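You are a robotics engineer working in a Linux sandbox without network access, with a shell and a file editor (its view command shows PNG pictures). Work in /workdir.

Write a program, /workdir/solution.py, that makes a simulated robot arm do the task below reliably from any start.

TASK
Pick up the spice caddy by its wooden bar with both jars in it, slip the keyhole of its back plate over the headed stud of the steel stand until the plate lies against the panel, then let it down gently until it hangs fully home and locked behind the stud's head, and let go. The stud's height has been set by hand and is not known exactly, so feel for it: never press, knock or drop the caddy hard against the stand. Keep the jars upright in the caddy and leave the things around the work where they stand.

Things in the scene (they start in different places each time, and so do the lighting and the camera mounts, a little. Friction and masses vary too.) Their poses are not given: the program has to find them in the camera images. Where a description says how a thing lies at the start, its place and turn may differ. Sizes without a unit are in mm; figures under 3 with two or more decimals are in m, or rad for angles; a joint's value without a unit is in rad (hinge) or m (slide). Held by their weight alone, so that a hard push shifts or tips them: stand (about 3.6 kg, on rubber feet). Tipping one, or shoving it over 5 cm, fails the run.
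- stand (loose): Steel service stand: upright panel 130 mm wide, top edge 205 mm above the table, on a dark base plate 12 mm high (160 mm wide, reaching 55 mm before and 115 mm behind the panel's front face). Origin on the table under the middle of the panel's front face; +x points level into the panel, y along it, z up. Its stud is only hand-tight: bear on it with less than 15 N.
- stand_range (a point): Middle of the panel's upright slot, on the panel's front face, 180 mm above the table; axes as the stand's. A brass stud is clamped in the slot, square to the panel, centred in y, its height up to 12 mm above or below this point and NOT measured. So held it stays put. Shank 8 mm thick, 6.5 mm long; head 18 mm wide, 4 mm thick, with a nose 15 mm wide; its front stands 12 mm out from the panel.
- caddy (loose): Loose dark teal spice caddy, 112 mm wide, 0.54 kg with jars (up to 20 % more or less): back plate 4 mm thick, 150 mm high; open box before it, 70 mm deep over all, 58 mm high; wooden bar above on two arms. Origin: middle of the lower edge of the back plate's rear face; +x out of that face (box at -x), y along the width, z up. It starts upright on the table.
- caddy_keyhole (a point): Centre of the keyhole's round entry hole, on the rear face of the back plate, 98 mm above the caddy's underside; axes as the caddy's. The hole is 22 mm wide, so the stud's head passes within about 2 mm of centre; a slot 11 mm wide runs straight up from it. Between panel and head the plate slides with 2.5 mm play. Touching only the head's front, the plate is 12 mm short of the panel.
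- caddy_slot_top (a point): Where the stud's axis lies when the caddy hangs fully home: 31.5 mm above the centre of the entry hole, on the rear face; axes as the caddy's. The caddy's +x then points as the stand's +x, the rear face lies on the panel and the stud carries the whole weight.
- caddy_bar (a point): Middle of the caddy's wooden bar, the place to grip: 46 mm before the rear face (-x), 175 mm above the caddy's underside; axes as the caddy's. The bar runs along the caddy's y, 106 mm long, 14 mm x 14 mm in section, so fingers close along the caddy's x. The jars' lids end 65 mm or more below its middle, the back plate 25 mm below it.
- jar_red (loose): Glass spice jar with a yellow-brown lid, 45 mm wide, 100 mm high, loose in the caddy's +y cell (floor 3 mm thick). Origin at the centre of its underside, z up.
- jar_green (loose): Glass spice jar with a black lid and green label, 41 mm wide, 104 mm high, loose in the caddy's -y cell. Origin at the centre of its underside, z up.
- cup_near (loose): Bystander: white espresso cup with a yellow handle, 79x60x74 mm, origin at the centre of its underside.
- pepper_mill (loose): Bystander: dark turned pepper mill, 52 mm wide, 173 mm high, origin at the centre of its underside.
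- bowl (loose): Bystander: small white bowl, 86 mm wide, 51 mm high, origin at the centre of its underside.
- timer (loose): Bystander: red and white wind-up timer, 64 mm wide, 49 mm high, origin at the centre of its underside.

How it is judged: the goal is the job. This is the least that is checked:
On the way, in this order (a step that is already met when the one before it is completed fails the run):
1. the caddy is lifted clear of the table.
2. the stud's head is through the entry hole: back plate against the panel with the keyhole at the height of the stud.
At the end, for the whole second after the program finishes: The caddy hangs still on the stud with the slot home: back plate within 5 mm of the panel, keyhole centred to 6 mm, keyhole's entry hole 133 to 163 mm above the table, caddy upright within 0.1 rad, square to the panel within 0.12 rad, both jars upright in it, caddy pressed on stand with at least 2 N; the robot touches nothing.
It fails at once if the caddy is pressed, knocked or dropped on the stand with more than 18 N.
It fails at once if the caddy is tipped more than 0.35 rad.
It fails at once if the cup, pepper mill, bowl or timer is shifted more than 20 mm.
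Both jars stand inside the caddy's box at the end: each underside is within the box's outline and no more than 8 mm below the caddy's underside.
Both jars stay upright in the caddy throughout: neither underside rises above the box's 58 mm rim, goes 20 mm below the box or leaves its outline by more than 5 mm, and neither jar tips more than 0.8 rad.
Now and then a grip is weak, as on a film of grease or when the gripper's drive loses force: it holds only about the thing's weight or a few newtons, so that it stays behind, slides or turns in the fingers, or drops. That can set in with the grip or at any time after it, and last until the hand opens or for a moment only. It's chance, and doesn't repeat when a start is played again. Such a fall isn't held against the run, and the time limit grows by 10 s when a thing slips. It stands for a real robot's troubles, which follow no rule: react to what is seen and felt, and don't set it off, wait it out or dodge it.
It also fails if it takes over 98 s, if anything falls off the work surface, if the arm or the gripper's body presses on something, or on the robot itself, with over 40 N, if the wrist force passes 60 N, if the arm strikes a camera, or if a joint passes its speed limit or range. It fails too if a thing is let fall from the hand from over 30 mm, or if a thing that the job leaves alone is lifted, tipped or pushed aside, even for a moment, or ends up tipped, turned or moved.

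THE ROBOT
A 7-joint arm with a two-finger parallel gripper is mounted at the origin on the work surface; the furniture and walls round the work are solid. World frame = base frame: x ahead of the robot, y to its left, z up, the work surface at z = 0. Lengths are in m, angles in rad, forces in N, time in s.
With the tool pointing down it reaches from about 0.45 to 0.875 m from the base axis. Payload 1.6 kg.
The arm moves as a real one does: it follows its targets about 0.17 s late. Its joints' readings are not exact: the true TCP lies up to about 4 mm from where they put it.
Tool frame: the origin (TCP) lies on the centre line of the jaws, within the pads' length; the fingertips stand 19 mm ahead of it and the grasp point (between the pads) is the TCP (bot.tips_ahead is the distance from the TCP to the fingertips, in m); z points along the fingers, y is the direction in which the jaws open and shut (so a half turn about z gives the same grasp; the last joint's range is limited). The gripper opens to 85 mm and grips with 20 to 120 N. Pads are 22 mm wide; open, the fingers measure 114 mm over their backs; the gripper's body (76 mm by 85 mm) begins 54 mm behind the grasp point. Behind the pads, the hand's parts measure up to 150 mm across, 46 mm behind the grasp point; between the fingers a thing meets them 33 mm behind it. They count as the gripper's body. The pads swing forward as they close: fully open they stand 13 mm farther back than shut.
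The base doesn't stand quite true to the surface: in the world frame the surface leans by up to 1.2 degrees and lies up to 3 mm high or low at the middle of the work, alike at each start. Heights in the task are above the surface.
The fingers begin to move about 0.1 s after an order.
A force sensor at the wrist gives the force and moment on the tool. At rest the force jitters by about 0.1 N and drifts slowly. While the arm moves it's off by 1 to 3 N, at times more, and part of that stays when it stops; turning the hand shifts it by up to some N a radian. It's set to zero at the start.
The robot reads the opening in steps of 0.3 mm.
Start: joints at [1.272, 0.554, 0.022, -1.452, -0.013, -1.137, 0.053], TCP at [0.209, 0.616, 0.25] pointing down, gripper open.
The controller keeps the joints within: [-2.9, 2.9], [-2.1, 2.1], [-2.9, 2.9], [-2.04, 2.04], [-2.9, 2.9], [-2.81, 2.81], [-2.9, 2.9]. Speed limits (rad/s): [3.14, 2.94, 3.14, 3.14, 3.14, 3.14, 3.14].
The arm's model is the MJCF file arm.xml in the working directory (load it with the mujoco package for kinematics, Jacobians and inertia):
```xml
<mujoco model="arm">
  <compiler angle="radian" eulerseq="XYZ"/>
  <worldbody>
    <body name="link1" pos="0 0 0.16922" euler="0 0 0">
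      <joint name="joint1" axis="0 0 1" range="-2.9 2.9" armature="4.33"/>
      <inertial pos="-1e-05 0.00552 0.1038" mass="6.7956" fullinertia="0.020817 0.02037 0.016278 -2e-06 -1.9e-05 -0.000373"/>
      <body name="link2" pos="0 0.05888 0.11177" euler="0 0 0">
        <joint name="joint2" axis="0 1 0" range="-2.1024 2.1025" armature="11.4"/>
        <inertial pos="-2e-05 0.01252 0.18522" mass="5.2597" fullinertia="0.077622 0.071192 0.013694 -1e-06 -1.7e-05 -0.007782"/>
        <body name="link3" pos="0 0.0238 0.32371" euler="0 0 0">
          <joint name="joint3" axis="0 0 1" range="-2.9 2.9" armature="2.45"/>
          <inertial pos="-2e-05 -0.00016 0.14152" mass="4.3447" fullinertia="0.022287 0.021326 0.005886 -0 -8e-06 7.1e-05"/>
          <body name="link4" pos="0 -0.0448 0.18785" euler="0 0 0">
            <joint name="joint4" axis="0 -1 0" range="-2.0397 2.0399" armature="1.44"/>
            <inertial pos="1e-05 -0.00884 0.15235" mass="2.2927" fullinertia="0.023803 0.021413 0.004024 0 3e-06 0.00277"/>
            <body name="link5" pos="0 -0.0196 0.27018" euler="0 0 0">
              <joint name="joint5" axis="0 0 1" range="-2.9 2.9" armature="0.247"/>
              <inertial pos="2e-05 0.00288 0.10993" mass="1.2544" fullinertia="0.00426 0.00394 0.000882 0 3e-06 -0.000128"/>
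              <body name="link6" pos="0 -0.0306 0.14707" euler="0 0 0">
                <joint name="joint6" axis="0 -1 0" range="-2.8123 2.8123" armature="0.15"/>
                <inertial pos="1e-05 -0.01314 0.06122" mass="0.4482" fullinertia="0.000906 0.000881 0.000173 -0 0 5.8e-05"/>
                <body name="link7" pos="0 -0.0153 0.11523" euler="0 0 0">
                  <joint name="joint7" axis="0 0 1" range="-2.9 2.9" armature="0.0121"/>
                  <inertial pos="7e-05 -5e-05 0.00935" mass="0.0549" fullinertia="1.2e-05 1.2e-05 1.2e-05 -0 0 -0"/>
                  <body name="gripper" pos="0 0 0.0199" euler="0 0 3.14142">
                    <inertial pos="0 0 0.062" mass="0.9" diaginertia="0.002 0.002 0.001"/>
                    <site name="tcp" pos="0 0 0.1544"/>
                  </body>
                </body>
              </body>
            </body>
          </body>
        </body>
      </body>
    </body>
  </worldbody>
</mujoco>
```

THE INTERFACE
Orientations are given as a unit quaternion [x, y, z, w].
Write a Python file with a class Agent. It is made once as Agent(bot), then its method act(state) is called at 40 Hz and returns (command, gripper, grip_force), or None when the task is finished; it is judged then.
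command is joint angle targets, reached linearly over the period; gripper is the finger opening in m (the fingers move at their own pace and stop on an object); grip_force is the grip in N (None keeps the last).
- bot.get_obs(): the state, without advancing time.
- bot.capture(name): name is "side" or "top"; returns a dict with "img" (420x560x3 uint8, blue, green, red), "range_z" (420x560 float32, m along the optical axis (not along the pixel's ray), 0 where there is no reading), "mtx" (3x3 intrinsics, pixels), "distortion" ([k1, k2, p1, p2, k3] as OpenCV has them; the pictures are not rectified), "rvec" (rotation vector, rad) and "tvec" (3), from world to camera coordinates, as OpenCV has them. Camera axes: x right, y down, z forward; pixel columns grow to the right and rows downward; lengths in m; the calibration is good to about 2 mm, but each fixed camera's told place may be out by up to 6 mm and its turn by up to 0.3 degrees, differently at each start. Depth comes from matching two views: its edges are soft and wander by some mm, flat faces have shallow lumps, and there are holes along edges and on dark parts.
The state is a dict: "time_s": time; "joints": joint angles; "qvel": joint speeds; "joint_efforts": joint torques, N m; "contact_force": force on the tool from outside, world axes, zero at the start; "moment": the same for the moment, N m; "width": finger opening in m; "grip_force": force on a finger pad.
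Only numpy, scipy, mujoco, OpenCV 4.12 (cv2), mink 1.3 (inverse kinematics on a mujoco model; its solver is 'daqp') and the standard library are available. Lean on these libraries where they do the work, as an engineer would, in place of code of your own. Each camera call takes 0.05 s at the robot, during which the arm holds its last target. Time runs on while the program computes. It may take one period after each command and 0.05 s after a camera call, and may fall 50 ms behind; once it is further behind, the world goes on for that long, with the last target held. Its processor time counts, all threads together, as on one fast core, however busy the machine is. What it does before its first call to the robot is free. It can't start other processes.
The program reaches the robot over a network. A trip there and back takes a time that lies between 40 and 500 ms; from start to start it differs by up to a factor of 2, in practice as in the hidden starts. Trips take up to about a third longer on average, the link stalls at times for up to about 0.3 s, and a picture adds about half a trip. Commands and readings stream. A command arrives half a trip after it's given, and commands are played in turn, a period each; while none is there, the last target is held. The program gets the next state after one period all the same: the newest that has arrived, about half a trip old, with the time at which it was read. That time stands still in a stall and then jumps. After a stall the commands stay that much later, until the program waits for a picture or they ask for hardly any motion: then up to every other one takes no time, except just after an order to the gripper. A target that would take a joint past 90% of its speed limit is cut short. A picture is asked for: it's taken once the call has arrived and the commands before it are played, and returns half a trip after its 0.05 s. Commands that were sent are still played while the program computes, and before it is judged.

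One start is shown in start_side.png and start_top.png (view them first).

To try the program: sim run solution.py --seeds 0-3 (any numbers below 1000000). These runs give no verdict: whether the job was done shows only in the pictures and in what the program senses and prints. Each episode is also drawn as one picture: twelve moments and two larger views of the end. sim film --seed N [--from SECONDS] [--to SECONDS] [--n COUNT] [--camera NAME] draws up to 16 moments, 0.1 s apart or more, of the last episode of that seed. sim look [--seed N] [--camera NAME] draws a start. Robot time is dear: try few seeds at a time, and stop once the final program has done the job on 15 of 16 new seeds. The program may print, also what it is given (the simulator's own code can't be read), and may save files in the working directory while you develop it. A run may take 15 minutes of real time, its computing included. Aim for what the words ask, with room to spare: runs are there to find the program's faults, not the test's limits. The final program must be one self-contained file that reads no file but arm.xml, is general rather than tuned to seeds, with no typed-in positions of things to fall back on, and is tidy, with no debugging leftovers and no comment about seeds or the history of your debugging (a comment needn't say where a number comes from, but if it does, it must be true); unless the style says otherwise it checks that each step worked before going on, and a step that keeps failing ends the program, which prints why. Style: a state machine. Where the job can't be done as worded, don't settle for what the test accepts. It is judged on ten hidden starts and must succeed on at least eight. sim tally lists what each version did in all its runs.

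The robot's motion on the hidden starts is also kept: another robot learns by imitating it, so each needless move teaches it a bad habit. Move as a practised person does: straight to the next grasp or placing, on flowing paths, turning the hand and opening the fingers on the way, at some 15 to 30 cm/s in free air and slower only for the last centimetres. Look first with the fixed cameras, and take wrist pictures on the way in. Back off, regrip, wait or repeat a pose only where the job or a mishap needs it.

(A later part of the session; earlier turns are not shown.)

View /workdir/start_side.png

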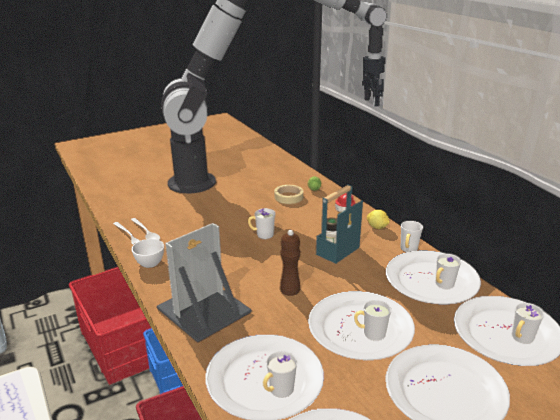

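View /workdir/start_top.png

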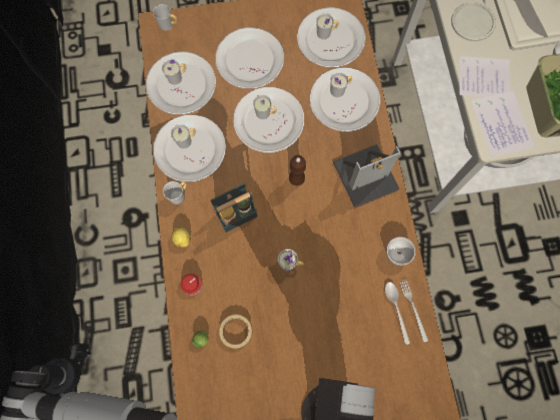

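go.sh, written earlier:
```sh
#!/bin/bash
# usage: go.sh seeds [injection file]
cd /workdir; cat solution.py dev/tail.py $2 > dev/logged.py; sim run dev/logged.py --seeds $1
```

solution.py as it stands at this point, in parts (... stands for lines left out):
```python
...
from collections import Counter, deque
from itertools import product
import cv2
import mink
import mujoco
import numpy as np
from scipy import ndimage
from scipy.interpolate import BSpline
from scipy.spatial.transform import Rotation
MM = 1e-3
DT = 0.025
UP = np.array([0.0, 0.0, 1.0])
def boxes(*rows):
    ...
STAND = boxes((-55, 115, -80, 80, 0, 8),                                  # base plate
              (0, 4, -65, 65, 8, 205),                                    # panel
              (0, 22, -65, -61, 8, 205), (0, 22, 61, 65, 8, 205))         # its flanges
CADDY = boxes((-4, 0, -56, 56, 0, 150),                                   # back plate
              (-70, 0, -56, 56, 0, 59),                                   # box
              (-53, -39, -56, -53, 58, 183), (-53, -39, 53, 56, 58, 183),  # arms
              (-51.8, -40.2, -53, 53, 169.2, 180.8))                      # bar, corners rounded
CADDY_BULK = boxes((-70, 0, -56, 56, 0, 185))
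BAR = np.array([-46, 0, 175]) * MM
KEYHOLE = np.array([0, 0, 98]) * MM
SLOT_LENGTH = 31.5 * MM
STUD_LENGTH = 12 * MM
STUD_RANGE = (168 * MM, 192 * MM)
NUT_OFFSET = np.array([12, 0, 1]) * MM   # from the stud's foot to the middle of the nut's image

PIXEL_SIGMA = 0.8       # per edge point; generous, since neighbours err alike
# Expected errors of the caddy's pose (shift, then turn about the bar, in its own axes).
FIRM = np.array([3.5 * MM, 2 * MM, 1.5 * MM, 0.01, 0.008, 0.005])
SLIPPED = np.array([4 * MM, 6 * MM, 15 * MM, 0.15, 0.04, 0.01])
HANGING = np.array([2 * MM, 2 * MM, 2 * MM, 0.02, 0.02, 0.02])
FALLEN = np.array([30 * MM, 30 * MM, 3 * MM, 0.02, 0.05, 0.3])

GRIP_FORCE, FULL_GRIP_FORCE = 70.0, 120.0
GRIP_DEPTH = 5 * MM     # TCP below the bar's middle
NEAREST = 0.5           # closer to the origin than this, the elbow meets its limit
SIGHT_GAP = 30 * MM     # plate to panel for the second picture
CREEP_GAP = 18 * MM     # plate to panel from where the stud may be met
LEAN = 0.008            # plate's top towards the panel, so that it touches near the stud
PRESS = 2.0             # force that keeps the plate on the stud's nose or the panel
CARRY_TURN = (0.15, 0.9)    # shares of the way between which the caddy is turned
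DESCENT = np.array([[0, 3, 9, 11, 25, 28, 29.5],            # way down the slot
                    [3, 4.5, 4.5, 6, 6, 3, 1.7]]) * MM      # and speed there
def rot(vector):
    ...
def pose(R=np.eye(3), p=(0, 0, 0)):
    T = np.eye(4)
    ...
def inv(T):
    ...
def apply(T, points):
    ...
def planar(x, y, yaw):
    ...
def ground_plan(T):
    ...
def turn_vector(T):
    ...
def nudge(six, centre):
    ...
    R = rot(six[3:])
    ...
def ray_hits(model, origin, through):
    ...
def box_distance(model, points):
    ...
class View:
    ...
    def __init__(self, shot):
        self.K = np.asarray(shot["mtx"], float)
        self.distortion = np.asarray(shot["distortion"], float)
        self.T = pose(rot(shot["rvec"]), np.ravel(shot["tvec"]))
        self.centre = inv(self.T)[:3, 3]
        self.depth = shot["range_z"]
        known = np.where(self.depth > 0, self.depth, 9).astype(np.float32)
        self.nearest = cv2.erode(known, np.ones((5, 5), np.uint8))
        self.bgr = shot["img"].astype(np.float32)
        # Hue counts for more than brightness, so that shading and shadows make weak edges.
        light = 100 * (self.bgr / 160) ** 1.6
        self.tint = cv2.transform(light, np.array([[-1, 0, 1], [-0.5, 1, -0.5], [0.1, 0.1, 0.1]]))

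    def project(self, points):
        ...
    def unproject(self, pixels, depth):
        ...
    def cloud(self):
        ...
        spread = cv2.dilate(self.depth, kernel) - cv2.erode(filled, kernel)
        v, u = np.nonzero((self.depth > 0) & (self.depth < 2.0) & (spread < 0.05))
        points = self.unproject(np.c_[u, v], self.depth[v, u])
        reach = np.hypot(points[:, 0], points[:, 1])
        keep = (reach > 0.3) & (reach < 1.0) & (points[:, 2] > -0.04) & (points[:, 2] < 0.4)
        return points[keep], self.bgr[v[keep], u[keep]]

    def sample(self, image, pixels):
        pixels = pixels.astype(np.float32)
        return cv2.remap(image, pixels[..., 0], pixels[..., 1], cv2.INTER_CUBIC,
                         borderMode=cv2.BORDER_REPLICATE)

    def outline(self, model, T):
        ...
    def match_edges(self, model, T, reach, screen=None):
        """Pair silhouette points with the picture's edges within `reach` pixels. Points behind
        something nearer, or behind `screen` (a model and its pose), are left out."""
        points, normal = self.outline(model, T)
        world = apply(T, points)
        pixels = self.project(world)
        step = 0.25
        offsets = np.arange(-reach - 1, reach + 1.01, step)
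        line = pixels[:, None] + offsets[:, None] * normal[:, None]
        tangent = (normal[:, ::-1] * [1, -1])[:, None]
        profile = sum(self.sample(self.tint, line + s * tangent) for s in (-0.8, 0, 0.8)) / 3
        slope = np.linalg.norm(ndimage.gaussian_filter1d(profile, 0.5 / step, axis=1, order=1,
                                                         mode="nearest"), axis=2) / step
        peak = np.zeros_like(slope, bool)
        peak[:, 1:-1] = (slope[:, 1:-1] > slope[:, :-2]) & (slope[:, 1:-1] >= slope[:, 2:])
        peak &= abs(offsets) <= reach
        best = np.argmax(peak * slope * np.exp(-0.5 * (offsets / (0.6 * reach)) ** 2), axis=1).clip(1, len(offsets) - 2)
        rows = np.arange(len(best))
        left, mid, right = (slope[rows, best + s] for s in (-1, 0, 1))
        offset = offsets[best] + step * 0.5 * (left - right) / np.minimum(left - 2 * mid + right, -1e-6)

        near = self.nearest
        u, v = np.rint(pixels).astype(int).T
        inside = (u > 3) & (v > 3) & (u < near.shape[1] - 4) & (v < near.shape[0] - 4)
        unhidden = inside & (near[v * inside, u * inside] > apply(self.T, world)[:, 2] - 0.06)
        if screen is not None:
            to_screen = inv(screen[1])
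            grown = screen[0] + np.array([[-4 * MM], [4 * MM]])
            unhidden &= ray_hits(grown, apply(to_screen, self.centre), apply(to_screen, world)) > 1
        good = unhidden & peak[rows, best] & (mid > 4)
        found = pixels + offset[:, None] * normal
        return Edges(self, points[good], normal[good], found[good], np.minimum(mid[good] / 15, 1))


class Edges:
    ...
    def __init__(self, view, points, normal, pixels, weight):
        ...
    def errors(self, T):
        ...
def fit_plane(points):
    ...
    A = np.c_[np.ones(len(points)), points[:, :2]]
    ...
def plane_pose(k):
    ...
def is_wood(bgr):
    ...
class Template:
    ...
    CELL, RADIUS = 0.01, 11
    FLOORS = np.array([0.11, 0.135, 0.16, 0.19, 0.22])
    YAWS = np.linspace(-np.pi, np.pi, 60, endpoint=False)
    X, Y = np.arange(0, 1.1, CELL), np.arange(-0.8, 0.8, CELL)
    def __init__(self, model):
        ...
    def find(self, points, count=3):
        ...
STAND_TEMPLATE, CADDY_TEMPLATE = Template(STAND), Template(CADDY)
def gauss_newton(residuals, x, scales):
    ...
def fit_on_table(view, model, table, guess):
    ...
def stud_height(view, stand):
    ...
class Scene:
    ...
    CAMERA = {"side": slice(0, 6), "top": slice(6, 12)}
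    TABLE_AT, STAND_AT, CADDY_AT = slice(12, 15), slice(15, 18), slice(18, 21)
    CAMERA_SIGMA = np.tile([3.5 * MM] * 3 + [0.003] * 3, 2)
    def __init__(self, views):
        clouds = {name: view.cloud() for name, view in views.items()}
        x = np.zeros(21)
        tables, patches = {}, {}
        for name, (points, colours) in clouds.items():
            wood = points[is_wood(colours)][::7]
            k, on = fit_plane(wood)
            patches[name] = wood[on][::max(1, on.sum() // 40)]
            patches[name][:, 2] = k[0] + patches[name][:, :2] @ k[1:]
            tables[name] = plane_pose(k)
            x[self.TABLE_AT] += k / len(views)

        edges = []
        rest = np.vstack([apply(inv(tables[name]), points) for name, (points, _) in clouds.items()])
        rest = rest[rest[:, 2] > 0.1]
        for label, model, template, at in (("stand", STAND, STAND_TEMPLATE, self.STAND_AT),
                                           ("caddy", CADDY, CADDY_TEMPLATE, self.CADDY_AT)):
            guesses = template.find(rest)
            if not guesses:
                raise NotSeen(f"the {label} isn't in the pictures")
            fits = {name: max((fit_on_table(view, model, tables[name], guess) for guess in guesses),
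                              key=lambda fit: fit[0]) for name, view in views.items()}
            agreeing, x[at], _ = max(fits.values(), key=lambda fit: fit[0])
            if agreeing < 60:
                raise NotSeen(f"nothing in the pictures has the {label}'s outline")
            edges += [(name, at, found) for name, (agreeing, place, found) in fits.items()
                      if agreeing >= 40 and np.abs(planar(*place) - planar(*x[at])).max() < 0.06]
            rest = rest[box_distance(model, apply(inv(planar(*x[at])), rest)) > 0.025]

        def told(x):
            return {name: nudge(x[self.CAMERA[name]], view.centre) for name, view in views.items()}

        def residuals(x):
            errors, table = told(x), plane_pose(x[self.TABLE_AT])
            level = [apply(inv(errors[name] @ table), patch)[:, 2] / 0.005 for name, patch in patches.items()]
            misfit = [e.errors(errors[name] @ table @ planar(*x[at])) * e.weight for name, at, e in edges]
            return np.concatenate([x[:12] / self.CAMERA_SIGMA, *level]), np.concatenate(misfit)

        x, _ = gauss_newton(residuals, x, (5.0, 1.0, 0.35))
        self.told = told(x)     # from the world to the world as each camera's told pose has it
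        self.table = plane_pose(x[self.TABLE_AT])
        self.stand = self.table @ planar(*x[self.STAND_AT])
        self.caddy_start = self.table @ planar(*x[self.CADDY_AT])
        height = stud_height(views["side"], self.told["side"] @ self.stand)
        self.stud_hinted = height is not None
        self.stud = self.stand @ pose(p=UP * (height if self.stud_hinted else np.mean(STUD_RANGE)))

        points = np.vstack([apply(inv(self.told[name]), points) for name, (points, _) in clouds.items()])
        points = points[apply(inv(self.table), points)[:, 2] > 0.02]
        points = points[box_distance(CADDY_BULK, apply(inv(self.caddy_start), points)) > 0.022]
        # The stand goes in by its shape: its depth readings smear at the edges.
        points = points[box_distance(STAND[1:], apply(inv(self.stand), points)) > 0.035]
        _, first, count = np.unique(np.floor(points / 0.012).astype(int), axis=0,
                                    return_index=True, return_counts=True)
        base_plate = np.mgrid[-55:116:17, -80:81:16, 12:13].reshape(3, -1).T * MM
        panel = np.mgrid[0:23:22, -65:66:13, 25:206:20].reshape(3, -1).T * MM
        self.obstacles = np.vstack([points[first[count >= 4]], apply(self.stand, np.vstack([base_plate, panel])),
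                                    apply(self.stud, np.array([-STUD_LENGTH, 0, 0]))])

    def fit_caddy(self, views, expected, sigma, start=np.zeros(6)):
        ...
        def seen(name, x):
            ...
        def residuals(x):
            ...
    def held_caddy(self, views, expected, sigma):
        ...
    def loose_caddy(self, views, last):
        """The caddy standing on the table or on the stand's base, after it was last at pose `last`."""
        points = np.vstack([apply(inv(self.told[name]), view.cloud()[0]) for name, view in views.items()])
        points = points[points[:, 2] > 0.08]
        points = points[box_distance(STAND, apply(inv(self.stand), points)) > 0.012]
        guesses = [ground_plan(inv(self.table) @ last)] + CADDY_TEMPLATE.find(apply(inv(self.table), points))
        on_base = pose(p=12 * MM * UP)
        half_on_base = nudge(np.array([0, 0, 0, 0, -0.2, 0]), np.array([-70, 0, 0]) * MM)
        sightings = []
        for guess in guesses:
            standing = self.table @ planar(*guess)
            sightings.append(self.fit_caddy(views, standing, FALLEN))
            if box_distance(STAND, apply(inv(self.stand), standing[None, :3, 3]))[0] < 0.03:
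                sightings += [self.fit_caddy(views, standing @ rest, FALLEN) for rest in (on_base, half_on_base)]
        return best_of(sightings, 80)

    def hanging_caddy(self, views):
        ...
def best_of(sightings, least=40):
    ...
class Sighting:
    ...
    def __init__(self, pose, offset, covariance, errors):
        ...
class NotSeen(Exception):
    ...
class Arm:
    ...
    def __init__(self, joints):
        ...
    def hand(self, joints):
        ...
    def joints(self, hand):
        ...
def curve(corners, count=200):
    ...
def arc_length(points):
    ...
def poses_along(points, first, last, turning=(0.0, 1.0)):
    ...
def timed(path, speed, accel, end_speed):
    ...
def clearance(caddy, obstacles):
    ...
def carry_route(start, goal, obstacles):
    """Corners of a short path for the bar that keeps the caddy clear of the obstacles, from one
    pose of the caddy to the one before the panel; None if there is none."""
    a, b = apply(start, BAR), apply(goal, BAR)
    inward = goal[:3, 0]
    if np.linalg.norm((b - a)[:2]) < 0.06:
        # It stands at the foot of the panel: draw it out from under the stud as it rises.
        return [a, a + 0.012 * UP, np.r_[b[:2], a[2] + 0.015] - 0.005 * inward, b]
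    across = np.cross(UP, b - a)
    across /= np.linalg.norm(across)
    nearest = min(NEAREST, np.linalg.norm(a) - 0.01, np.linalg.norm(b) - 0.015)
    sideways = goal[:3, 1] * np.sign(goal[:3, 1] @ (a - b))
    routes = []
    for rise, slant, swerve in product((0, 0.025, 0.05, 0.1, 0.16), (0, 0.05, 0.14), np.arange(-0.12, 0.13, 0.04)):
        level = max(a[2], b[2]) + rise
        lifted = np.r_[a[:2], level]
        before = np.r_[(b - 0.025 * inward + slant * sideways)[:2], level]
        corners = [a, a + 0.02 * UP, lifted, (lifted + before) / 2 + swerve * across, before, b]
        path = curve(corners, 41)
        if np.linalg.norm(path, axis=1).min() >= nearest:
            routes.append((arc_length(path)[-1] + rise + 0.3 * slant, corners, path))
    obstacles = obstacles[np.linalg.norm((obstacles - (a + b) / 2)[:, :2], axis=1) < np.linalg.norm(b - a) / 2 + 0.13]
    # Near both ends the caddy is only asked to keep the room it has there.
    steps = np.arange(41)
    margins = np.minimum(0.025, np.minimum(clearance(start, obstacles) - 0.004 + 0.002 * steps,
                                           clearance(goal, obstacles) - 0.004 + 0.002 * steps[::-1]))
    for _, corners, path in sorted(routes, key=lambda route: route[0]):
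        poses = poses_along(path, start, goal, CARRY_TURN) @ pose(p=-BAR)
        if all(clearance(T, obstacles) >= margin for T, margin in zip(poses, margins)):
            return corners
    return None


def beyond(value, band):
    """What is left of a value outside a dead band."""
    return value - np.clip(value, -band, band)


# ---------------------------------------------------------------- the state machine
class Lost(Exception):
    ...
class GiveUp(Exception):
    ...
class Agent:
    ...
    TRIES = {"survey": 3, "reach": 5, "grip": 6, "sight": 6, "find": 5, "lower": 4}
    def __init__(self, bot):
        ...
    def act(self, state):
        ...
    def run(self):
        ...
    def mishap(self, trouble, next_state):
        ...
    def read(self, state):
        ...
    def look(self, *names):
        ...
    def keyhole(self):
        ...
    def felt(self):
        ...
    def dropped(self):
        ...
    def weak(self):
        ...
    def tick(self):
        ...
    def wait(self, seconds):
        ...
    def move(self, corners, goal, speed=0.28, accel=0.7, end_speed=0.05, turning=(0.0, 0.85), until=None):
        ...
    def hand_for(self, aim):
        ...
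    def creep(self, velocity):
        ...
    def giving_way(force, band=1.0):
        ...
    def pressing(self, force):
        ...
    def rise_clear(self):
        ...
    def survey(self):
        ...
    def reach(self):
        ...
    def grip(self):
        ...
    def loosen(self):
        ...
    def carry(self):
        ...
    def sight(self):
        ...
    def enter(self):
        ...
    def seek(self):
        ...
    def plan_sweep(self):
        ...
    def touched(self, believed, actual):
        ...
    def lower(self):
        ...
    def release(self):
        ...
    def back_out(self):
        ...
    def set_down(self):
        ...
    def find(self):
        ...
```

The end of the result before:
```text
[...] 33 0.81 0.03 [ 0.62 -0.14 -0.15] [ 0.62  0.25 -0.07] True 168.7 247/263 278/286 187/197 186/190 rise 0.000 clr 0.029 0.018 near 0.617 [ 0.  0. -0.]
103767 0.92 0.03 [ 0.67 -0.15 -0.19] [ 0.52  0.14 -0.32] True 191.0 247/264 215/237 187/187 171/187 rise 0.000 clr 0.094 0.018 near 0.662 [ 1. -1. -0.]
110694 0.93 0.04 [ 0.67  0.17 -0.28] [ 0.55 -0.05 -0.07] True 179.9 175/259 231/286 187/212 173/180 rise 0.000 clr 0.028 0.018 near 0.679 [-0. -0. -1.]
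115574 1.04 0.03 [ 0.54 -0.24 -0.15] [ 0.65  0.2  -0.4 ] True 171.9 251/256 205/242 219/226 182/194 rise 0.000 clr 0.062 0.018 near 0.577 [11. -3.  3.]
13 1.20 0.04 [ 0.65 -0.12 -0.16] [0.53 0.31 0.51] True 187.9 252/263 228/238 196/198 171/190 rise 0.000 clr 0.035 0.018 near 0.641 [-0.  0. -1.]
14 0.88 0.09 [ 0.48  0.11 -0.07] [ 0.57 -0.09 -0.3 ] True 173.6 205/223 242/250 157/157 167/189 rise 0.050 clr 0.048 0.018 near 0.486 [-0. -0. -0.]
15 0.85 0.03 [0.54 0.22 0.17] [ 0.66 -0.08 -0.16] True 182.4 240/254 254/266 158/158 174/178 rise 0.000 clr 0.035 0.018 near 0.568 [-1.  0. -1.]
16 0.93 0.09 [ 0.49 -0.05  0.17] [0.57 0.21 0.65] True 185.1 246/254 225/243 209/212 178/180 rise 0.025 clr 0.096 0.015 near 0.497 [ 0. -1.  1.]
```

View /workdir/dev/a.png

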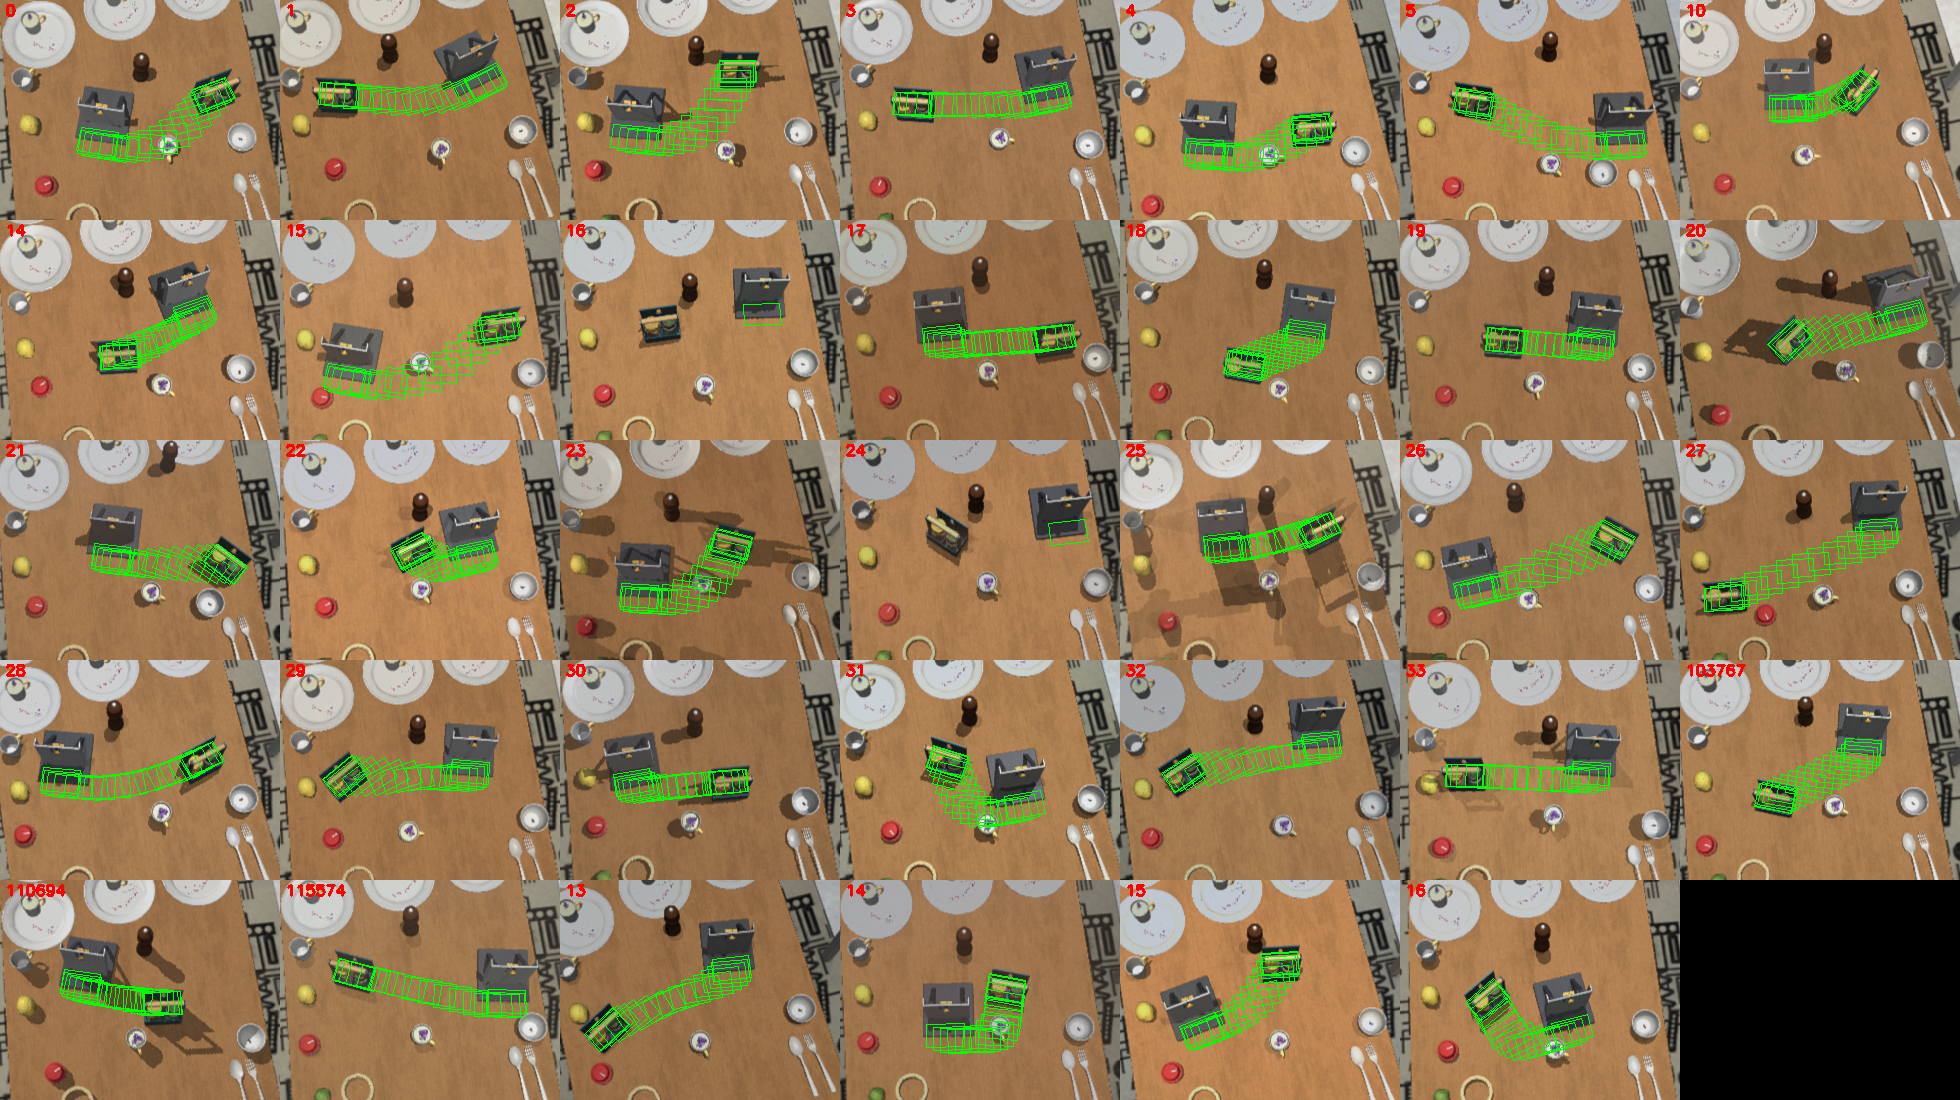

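```bash
cd /workdir; python - <<'E'
s=open('solution.py').read()
def rep(a,b):
    global s
    assert s.count(a)==1,(s.count(a),a); s=s.replace(a,b)
rep('''        near = self.nearest
        u, v = np.rint(pixels).astype(int).T
        inside = (u > 3) & (v > 3) & (u < near.shape[1] - 4) & (v < near.shape[0] - 4)
        unhidden = inside & (near[v * inside, u * inside] > apply(self.T, world)[:, 2] - 0.06)
''','''        unhidden = self.room_behind(world) > -0.06
''')
rep('''    def sample(self''','''    def room_behind(self, points):
        """How far beyond each point the nearest surface around its pixel lies; -inf outside the picture."""
        u, v = np.rint(self.project(points)).astype(int).T
        inside = (u > 3) & (v > 3) & (u < self.depth.shape[1] - 4) & (v < self.depth.shape[0] - 4)
        return np.where(inside, self.nearest[v * inside, u * inside] - apply(self.T, points)[:, 2], -np.inf)

    def sample(self''')
rep('''        points = points[box_distance(CADDY_BULK, apply(inv(self.caddy_start), points)) > 0.022]
''','''        points = points[box_distance(CADDY_BULK, apply(inv(self.caddy_start), points)) > 0.028]
        for name, view in views.items():
            # What a camera sees right through is only the other one's smeared depth.
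            room = view.room_behind(apply(self.told[name], points))
            points = points[(room < 0.03) | (room > 5)]
''')
rep("known = np.where(self.depth > 0, self.depth, 9)","known = np.where(self.depth > 0, self.depth, np.inf)")
rep("(room > 5)","np.isinf(room)")
a=s.index("    margins = np.minimum(0.025");b=s.index("def beyond")
s=s[:a]+'''    end_room = np.minimum(clearance(start, obstacles) + 0.002 * steps,
                          clearance(goal, obstacles) + 0.002 * steps[::-1]) - 0.004
    routes.sort(key=lambda route: route[0])
    for margin, (_, corners, path) in product((0.025, 0.012), routes):
        poses = poses_along(path, start, goal, CARRY_TURN) @ pose(p=-BAR)
        if all(clearance(T, obstacles) >= min(margin, room) for T, room in zip(poses, end_room)):
            return corners
    return None


'''+s[b:]
rep("FALLEN = np.array([30 * MM, 30 * MM, 3 * MM, 0.02, 0.05, 0.3])","STANDING = np.array([30 * MM, 30 * MM, 1.5 * MM, 0.005, 0.005, 0.3])\nLEANING = np.array([30 * MM, 30 * MM, 3 * MM, 0.02, 0.05, 0.3])")
rep("self.fit_caddy(views, standing, FALLEN)","self.fit_caddy(views, standing, STANDING)")
rep("sightings += [self.fit_caddy(views, standing @ rest, FALLEN) for rest in (on_base, half_on_base)]","""sightings += [self.fit_caddy(views, standing @ on_base, STANDING),
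                              self.fit_caddy(views, standing @ half_on_base, LEANING)]""")
open('solution.py','w').write(s)
E
OMP_NUM_THREADS=1 python dev/t7.py | cut -d' ' -f1-3,8- | sed 's/.*True//' | paste - - | cut -c1-220
mk(){ cat > dev/inj_$1.py <<E
def inject(s,r):
    if r is None: return r
    if 'n' not in s.inj and ($2): s.inj['n']=$3
    if s.inj.get('n',0)>0:
        s.inj['n']-=1; return r[0],$4,r[2]
    return r
E
}
mk drop "s.state=='carry' and abs(s.target[1,3]-s.route[0][1])>.12" 8 0.02
cat > dev/inj_nohint.py <<'E'
def stud_height(v,T): return None
E
cat > dev/inj_wrong.py <<'E'
_sh=stud_height
def stud_height(v,T): return _sh(v,T)+.012
E
cat > dev/inj_weak.py <<'E'
_rd=_Base.read
def rd(s,st):
    if hasattr(s,'state') and s.state=='sight' and 'done' not in s.inj: s.inj['on']=1
    if hasattr(s,'state') and s.state=='find': s.inj={'done':1}
    _rd(s,dict(st,grip_force=25.) if s.inj.get('on') else st)
_Base.read=rd
E
cat > dev/inj_slid.py <<'E'
GRIP_DEPTH=-.005
_g=_Base.grip
def grip(s):
    r=yield from _g(s)
    s.gripped=s.in_hand=s.in_hand@pose(p=(0,0,.010));return r
_Base.grip=grip
E
for p in "10 stay" "27 drop" "33 nohint" "16 wrong" "24 weak" "21 slid"; do set -- $p; echo "== $2"; dev/go.sh $1 dev/inj_$2.py $2; done
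```

```text
 182.1 204/214 273/283 190/190 163/192 rise 0.025 clr 0.076 0.018 near 0.569 [ 0. -0.  0.]	 178.1 226/237 251/273 231/232 187/192 rise 0.000 clr 0.043 0.018 near 0.655 [ 2. -1.  1.]
 184.8 208/243 249/264 195/216 149/153 rise 0.000 clr 0.061 0.018 near 0.604 [ 1. -0.  0.]	 184.9 224/251 230/260 227/228 173/178 rise 0.000 clr 0.062 0.018 near 0.643 [ 1. -1.  0.]
 191.1 245/258 254/263 199/199 162/183 rise 0.025 clr 0.036 0.018 near 0.571 [ 1. -1.  0.]	 181.4 257/268 215/283 223/226 182/188 rise 0.025 clr 0.066 0.018 near 0.527 [ 1. -0.  1.]
 187.1 180/193 273/273 162/163 187/194 rise 0.000 clr 0.102 0.018 near 0.638 [ 0. -0.  0.]	 184.7 198/253 234/249 222/225 175/198 rise 0.000 clr 0.058 0.018 near 0.662 [ 1. -1.  1.]
 173.7 208/213 279/286 222/222 185/195 rise 0.050 clr 0.061 0.018 near 0.556 [ 1. -1.  0.]	 172.2 254/260 230/240 212/215 171/186 rise 0.000 clr 0.061 0.018 near 0.639 [-0.  0. -0.]
 183.0 166/182 264/277 153/157 191/194 rise 0.000 clr 0.031 0.018 near 0.596 [-0. -0. -0.]	 185.3 247/263 209/214 171/171 141/159 rise 0.000 clr 0.030 0.018 near 0.590 [ 1. -0.  1.]
 179.3 263/270 228/254 184/185 165/173 rise 0.000 clr 0.070 0.018 near 0.574 [ 7. -2. -2.]	 169.7 166/258 238/249 212/229 186/193 rise 0.000 clr 0.114 0.018 near 0.641 [ 0. -1.  0.]
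 172.4 214/231 271/284 172/174 103/179 rise 0.025 clr 0.044 0.018 near 0.619 [ 0. -0. -0.]	 171.7 221/249 178/195 215/223 180/182 rise 0.050 clr 0.050 0.018 near 0.606 [ 0. -0.  0.]
 185.0 187/249 258/289 199/199 176/187 rise 0.050 clr 0.065 0.018 near 0.540 [1. 0. 0.]	 176.7 253/261 185/200 221/227 187/191 rise 0.000 clr 0.079 0.018 near 0.649 [1. 0. 1.]
 187.4 166/235 267/283 138/147 189/195 rise 0.000 clr 0.114 0.018 near 0.630 [ 1. -0.  0.]	 188.6 215/238 282/288 173/175 150/178 rise 0.025 clr 0.076 0.018 near 0.555 [-1. -0. -1.]
 175.2 261/264 276/287 216/217 166/179 rise 0.000 clr 0.037 0.018 near 0.654 [ 1. -0.  1.]	 180.2 207/227 281/285 222/225 189/198 rise 0.000 clr 0.079 0.018 near 0.663 [-1.  1. -1.]
 174.0 262/266 253/264 192/192 147/150 rise 0.000 clr 0.031 0.018 near 0.605 [ 0. -0.  0.]	 186.1 216/254 281/285 152/172 157/165 rise 0.000 clr 0.070 0.018 near 0.614 [ 0. -1.  0.]
 175.6 236/245 201/222 213/215 174/175 rise 0.025 clr 0.087 0.018 near 0.494 [ 2. -0.  1.]	 172.8 256/263 251/262 217/217 150/208 rise 0.000 clr 0.047 0.018 near 0.671 [ 1. -0.  0.]
 168.7 247/263 278/286 187/197 186/190 rise 0.000 clr 0.030 0.018 near 0.617 [ 1. -0.  0.]	 191.0 247/264 215/237 187/187 171/187 rise 0.000 clr 0.094 0.018 near 0.662 [ 1. -1.  0.]
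 179.9 175/259 231/286 187/212 173/180 rise 0.000 clr 0.030 0.018 near 0.679 [-0. -0. -0.]	 171.9 251/256 205/242 219/226 182/194 rise 0.000 clr 0.062 0.018 near 0.577 [-0.  0.  0.]
 187.9 252/263 228/238 196/198 171/190 rise 0.000 clr 0.035 0.018 near 0.641 [ 0. -1. -0.]	 173.6 205/223 242/250 157/157 167/189 rise 0.050 clr 0.048 0.018 near 0.486 [ 0. -0.  0.]
 182.4 240/254 254/266 158/158 174/178 rise 0.000 clr 0.035 0.018 near 0.568 [-0. -0. -0.]	 185.1 246/254 225/243 209/212 178/180 rise 0.025 clr 0.096 0.015 near 0.497 [ 0. -1.  0.]
== stay
seed 10: ran (57.7 s, 1.0 s of it while the program computed)
  peaks (forces smoothed over 0.04 s; joint_speed as a share of its limit): {'wrist_N': 6.62, 'joint_speed': 0.49}
  printed:
    0.4 reach   | 4.8 grip   | 5.7 carry   | 6.8 s, carry: the caddy slipped out of the fingers
    6.8 find   | [loose (array([ 0.0035, -0.1964,  0.    ]), array([ 0.   , -0.   ,  0.872]), 269, 272) ]
    7.6 reach   | 9.4 grip   | 10.0 carry   | 12.2 sight   | [off [ 4.2 -4.6 -3.8 -6.1  2.8  0.6] sd [2.1 0.7 1. ] 171 183 ] 13.6 enter   | 17.2 lower [-4.2 -0.1 -0.2]  | [home (array([  1.5,  -2.1,  -4.4, -12.5,   0.9, -11.7]), 65, 85) ]
    18.9 release [-4.5 -0.7 -2.9] yaw -0.000 | [home None ]
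    20.2 s, release: the caddy isn't seen hanging after it was let go
    20.2 find   | [home None ]
    [home None ]
    [loose (array([-0.0091, -0.0116,  0.0122]), array([-0.001,  0.004,  0.054]), 221, 269) ]
    23.2 reach   | 26.1 grip   | 26.6 carry   | 27.9 sight   | [off [ 3.8 -1.9 -2.8  2.4  2.6  1.5] sd [2.1 0.7 1. ] 170 180 ] 29.1 enter   | 32.7 lower [-4.9 -0.1 -0.2]  | [home None ]
    34.6 s, lower: the caddy snagged on the way down
    34.6 back_out [-5.2 -0.6 -3.8]  | 38.6 sight   | [off [-0.7 -0.2 -0.3  1.2  1.5  0.8] sd [2.1 0.7 1. ] 173 183 ] 39.9 enter   | 43.2 seek [-11.    1.5  -2.6]  | 43.7 enter   | 46.4 lower [-1.1  0.2 -0.8]  | 54.9 release [ -1.7   0.3 -32.6] yaw -0.005 | [home (array([-0.2, -0.6, -0.1,  6.2, -1. ,  2.1]), 117, 121) ]
    done: the caddy hangs on the stud
    
    peaks {'enter': 2.1, 'seek': 4.7, 'lower': 6.8, 'release': 8.3, 'back_out': 6.3} stud 187.1 W 4.8 minpad 0
    /workdir/data/run_152016.pkl
seed 10 drawn, picture: /workdir/pics/film_42_10.png
1 run
== drop
seed 27: ran (10.99 s, 0.61 s of it while the program computed)
  peaks (forces smoothed over 0.04 s; joint_speed as a share of its limit): {'wrist_N': 6.81, 'joint_speed': 0.22}
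  printed:
    0.4 reach   | 3.2 grip   | 3.9 carry   | 5.9 s, carry: the caddy slipped out of the fingers
    5.9 find   | [loose None ]
    [home None ]
    [loose None ]
    giving up: the caddy isn't seen hanging or standing upright anywhere
    
    peaks {'enter': 0.0, 'seek': 0.0, 'lower': 0.0, 'release': 0.0, 'back_out': 0.0} stud 175.2 W 0.0 minpad 0
    /workdir/data/run_105396.pkl
seed 27 drawn, picture: /workdir/pics/film_43_27.png
1 run
== nohint
seed 33: ran (37.43 s, 0.28 s of it while the program computed)
  peaks (forces smoothed over 0.04 s; joint_speed as a share of its limit): {'wrist_N': 7.85, 'joint_speed': 0.2}
  printed:
    0.6 reach   | 3.9 grip   | 4.5 carry   | 7.3 sight   | [off [-2.8  0.1  0.5  3.3 -2.6 -0. ] sd [2.1 0.6 1. ] 139 146 ] 8.9 enter   | 11.5 seek [-11.1   0.6  -1.4]  | 21.8 enter   | 24.8 lower [-0.2 -0.1 -9.8]  | 34.4 release [  0.   -0.1 -43.6] yaw -0.008 | [home (array([ 0.6, -0.6, -1.3, -1.8, -0.6, -8.5]), 62, 70) ]
    done: the caddy hangs on the stud
    
    peaks {'enter': 2.0, 'seek': 5.1, 'lower': 6.7, 'release': 8.6, 'back_out': 0.0} stud 180.0 W 5.6 minpad 68
    /workdir/data/run_95683.pkl
seed 33 drawn, picture: /workdir/pics/film_44_33.png
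1 run
== wrong
seed 16: ran (94.73 s, 0.87 s of it while the program computed)
  peaks (forces smoothed over 0.04 s; joint_speed as a share of its limit): {'wrist_N': 17.57, 'joint_speed': 0.23}
  printed:
    0.4 reach   | 4.1 grip   | 4.7 carry   | 7.2 sight   | [off [-2.7  0.7  0.7  2.4 -2.3 -0.4] sd [2.  0.6 1. ] 144 153 ] 8.7 enter   | 11.5 seek [-10.9   0.7  -1.4]  | 16.5 enter   | 17.3 seek [-9.3  1.3 -6.2]  | 20.5 enter   | 21.7 seek [-8.8  2.4 -5.1]  | 22.8 enter   | 23.9 seek [-8.6  2.5 -4.8]  | 25.2 enter   | 26.1 seek [-8.4  2.8 -4.6]  | 27.4 enter   | 28.3 seek [-8.7  2.4 -4.9]  | 29.5 enter   | 30.5 seek [-8.8  2.6 -4.9]  | 31.6 enter   | 32.8 seek [-8.6  2.3 -4.9]  | 33.8 lower [-9.3  2.5 -5.6]  | [home (array([ -1.2,  -0.7,   1.7, -18.3,   4.7,   4.2]), 67, 84) ]
    38.3 release [ -8.1   1.3 -12.9] yaw 0.000 | [home None ]
    39.7 s, release: the caddy isn't seen hanging after it was let go
    39.7 find   | [home None ]
    [home None ]
    [loose (array([-0.0144, -0.0082,  0.0116]), array([0.003, 0.002, 0.203]), 232, 253) ]
    42.8 reach   | 46.0 grip   | 46.6 carry   | 47.9 sight   | [off [-2.3 -0.4  0.4 -5.3 -3.7 -0.6] sd [2.  0.6 1. ] 148 156 ] 49.3 enter   | 51.4 seek [-11.2   0.1  -0.4]  | 64.9 s, seek: the hole wasn't found by feel
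    64.9 back_out [-11.1  -4.4  -4.3]  | 66.2 sight   | [off [-0.1 -0.1  0.3 -0.3 -2.6  0.5] sd [0.9 0.4 0.6] 144 152 ] 67.5 enter   | 69.5 seek [-11.3   0.1  -0.3]  | 79.3 enter   | 82.5 lower [  0.2   0.  -10.4]  | 91.9 release [  0.4  -0.1 -43.9] yaw -0.004 | [home (array([ 0.3, -0.7, -0.6,  3.8,  1.5, -1.2]), 57, 81) ]
    done: the caddy hangs on the stud
    
    peaks {'enter': 12.7, 'seek': 9.1, 'lower': 12.4, 'release': 8.0, 'back_out': 2.4} stud 184.2 W 5.1 minpad 68
    /workdir/data/run_108431.pkl
seed 16 drawn, picture: /workdir/pics/film_45_16.png
1 run
== weak
seed 24: ran (36.25 s, 0.47 s of it while the program computed)
  peaks (forces smoothed over 0.04 s; joint_speed as a share of its limit): {'wrist_N': 19.94, 'joint_speed': 0.37}
  printed:
    0.5 reach   | 4.3 grip   | 5.0 carry   | 7.7 sight   | [off [-3.6  2.3  1.7  5.8 -1.9  0.1] sd [1.9 0.7 1. ] 148 159 ] 8.3 s, sight: the grip has gone weak
    8.3 set_down   | 14.4 find   | [loose (array([-0.0177,  0.1669,  0.0008]), array([-0.002, -0.002, -0.299]), 236, 257) ]
    15.2 reach   | 16.2 grip   | 16.8 carry   | 18.8 sight   | [off [-2.8  1.1  1.   4.3 -2.2  0.3] sd [1.9 0.7 1. ] 154 166 ] 20.3 enter   | 25.7 lower [ 2.9  0.1 -0.2]  | 33.3 release [  2.8  -0.5 -30.8] yaw -0.007 | [home (array([-0.1, -0.6, -0.1,  3.2, -4.4,  0.6]), 99, 111) ]
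    done: the caddy hangs on the stud
    
    peaks {'enter': 1.9, 'seek': 0.0, 'lower': 6.9, 'release': 7.5, 'back_out': 0.0} stud 176.7 W 4.8 minpad 51
    /workdir/data/run_123156.pkl
seed 24 drawn, picture: /workdir/pics/film_46_24.png
1 run
== slid
seed 21: ran (46.92 s, 0.39 s of it while the program computed)
  peaks (forces smoothed over 0.04 s; joint_speed as a share of its limit): {'wrist_N': 7.34, 'joint_speed': 0.18}
  printed:
    0.4 reach   | 5.3 grip   | 5.9 carry   | 8.6 sight   | [off [ 6.8  0.1 -3.3  4.8 -2.1  0.5] sd [2.2 0.7 1. ] 122 141 ] 9.8 enter   | 14.3 lower [-1.  -0.2 -0.3]  | 28.2 s, lower: no stud was felt at the slot's top
    28.2 back_out [-11.5   2.9 -46.7]  | 30.1 sight   | [off [ 0.2  0.1 -0.9 -0.7 -3.6  0.1] sd [0.9 0.5 0.6] 137 147 ] 31.4 enter   | 36.0 lower [ 0.5 -0.3 -0.2]  | 44.1 release [  0.7  -0.2 -31.9] yaw -0.004 | [home (array([-0.3, -0.6, -0.2, -1.6, -5. , -0.6]), 85, 91) ]
    done: the caddy hangs on the stud
    
    peaks {'enter': 2.0, 'seek': 0.0, 'lower': 6.5, 'release': 8.8, 'back_out': 1.6} stud 172.4 W 5.4 minpad 68
    /workdir/data/run_107464.pkl
seed 21 drawn, picture: /workdir/pics/film_47_21.png
1 run
```

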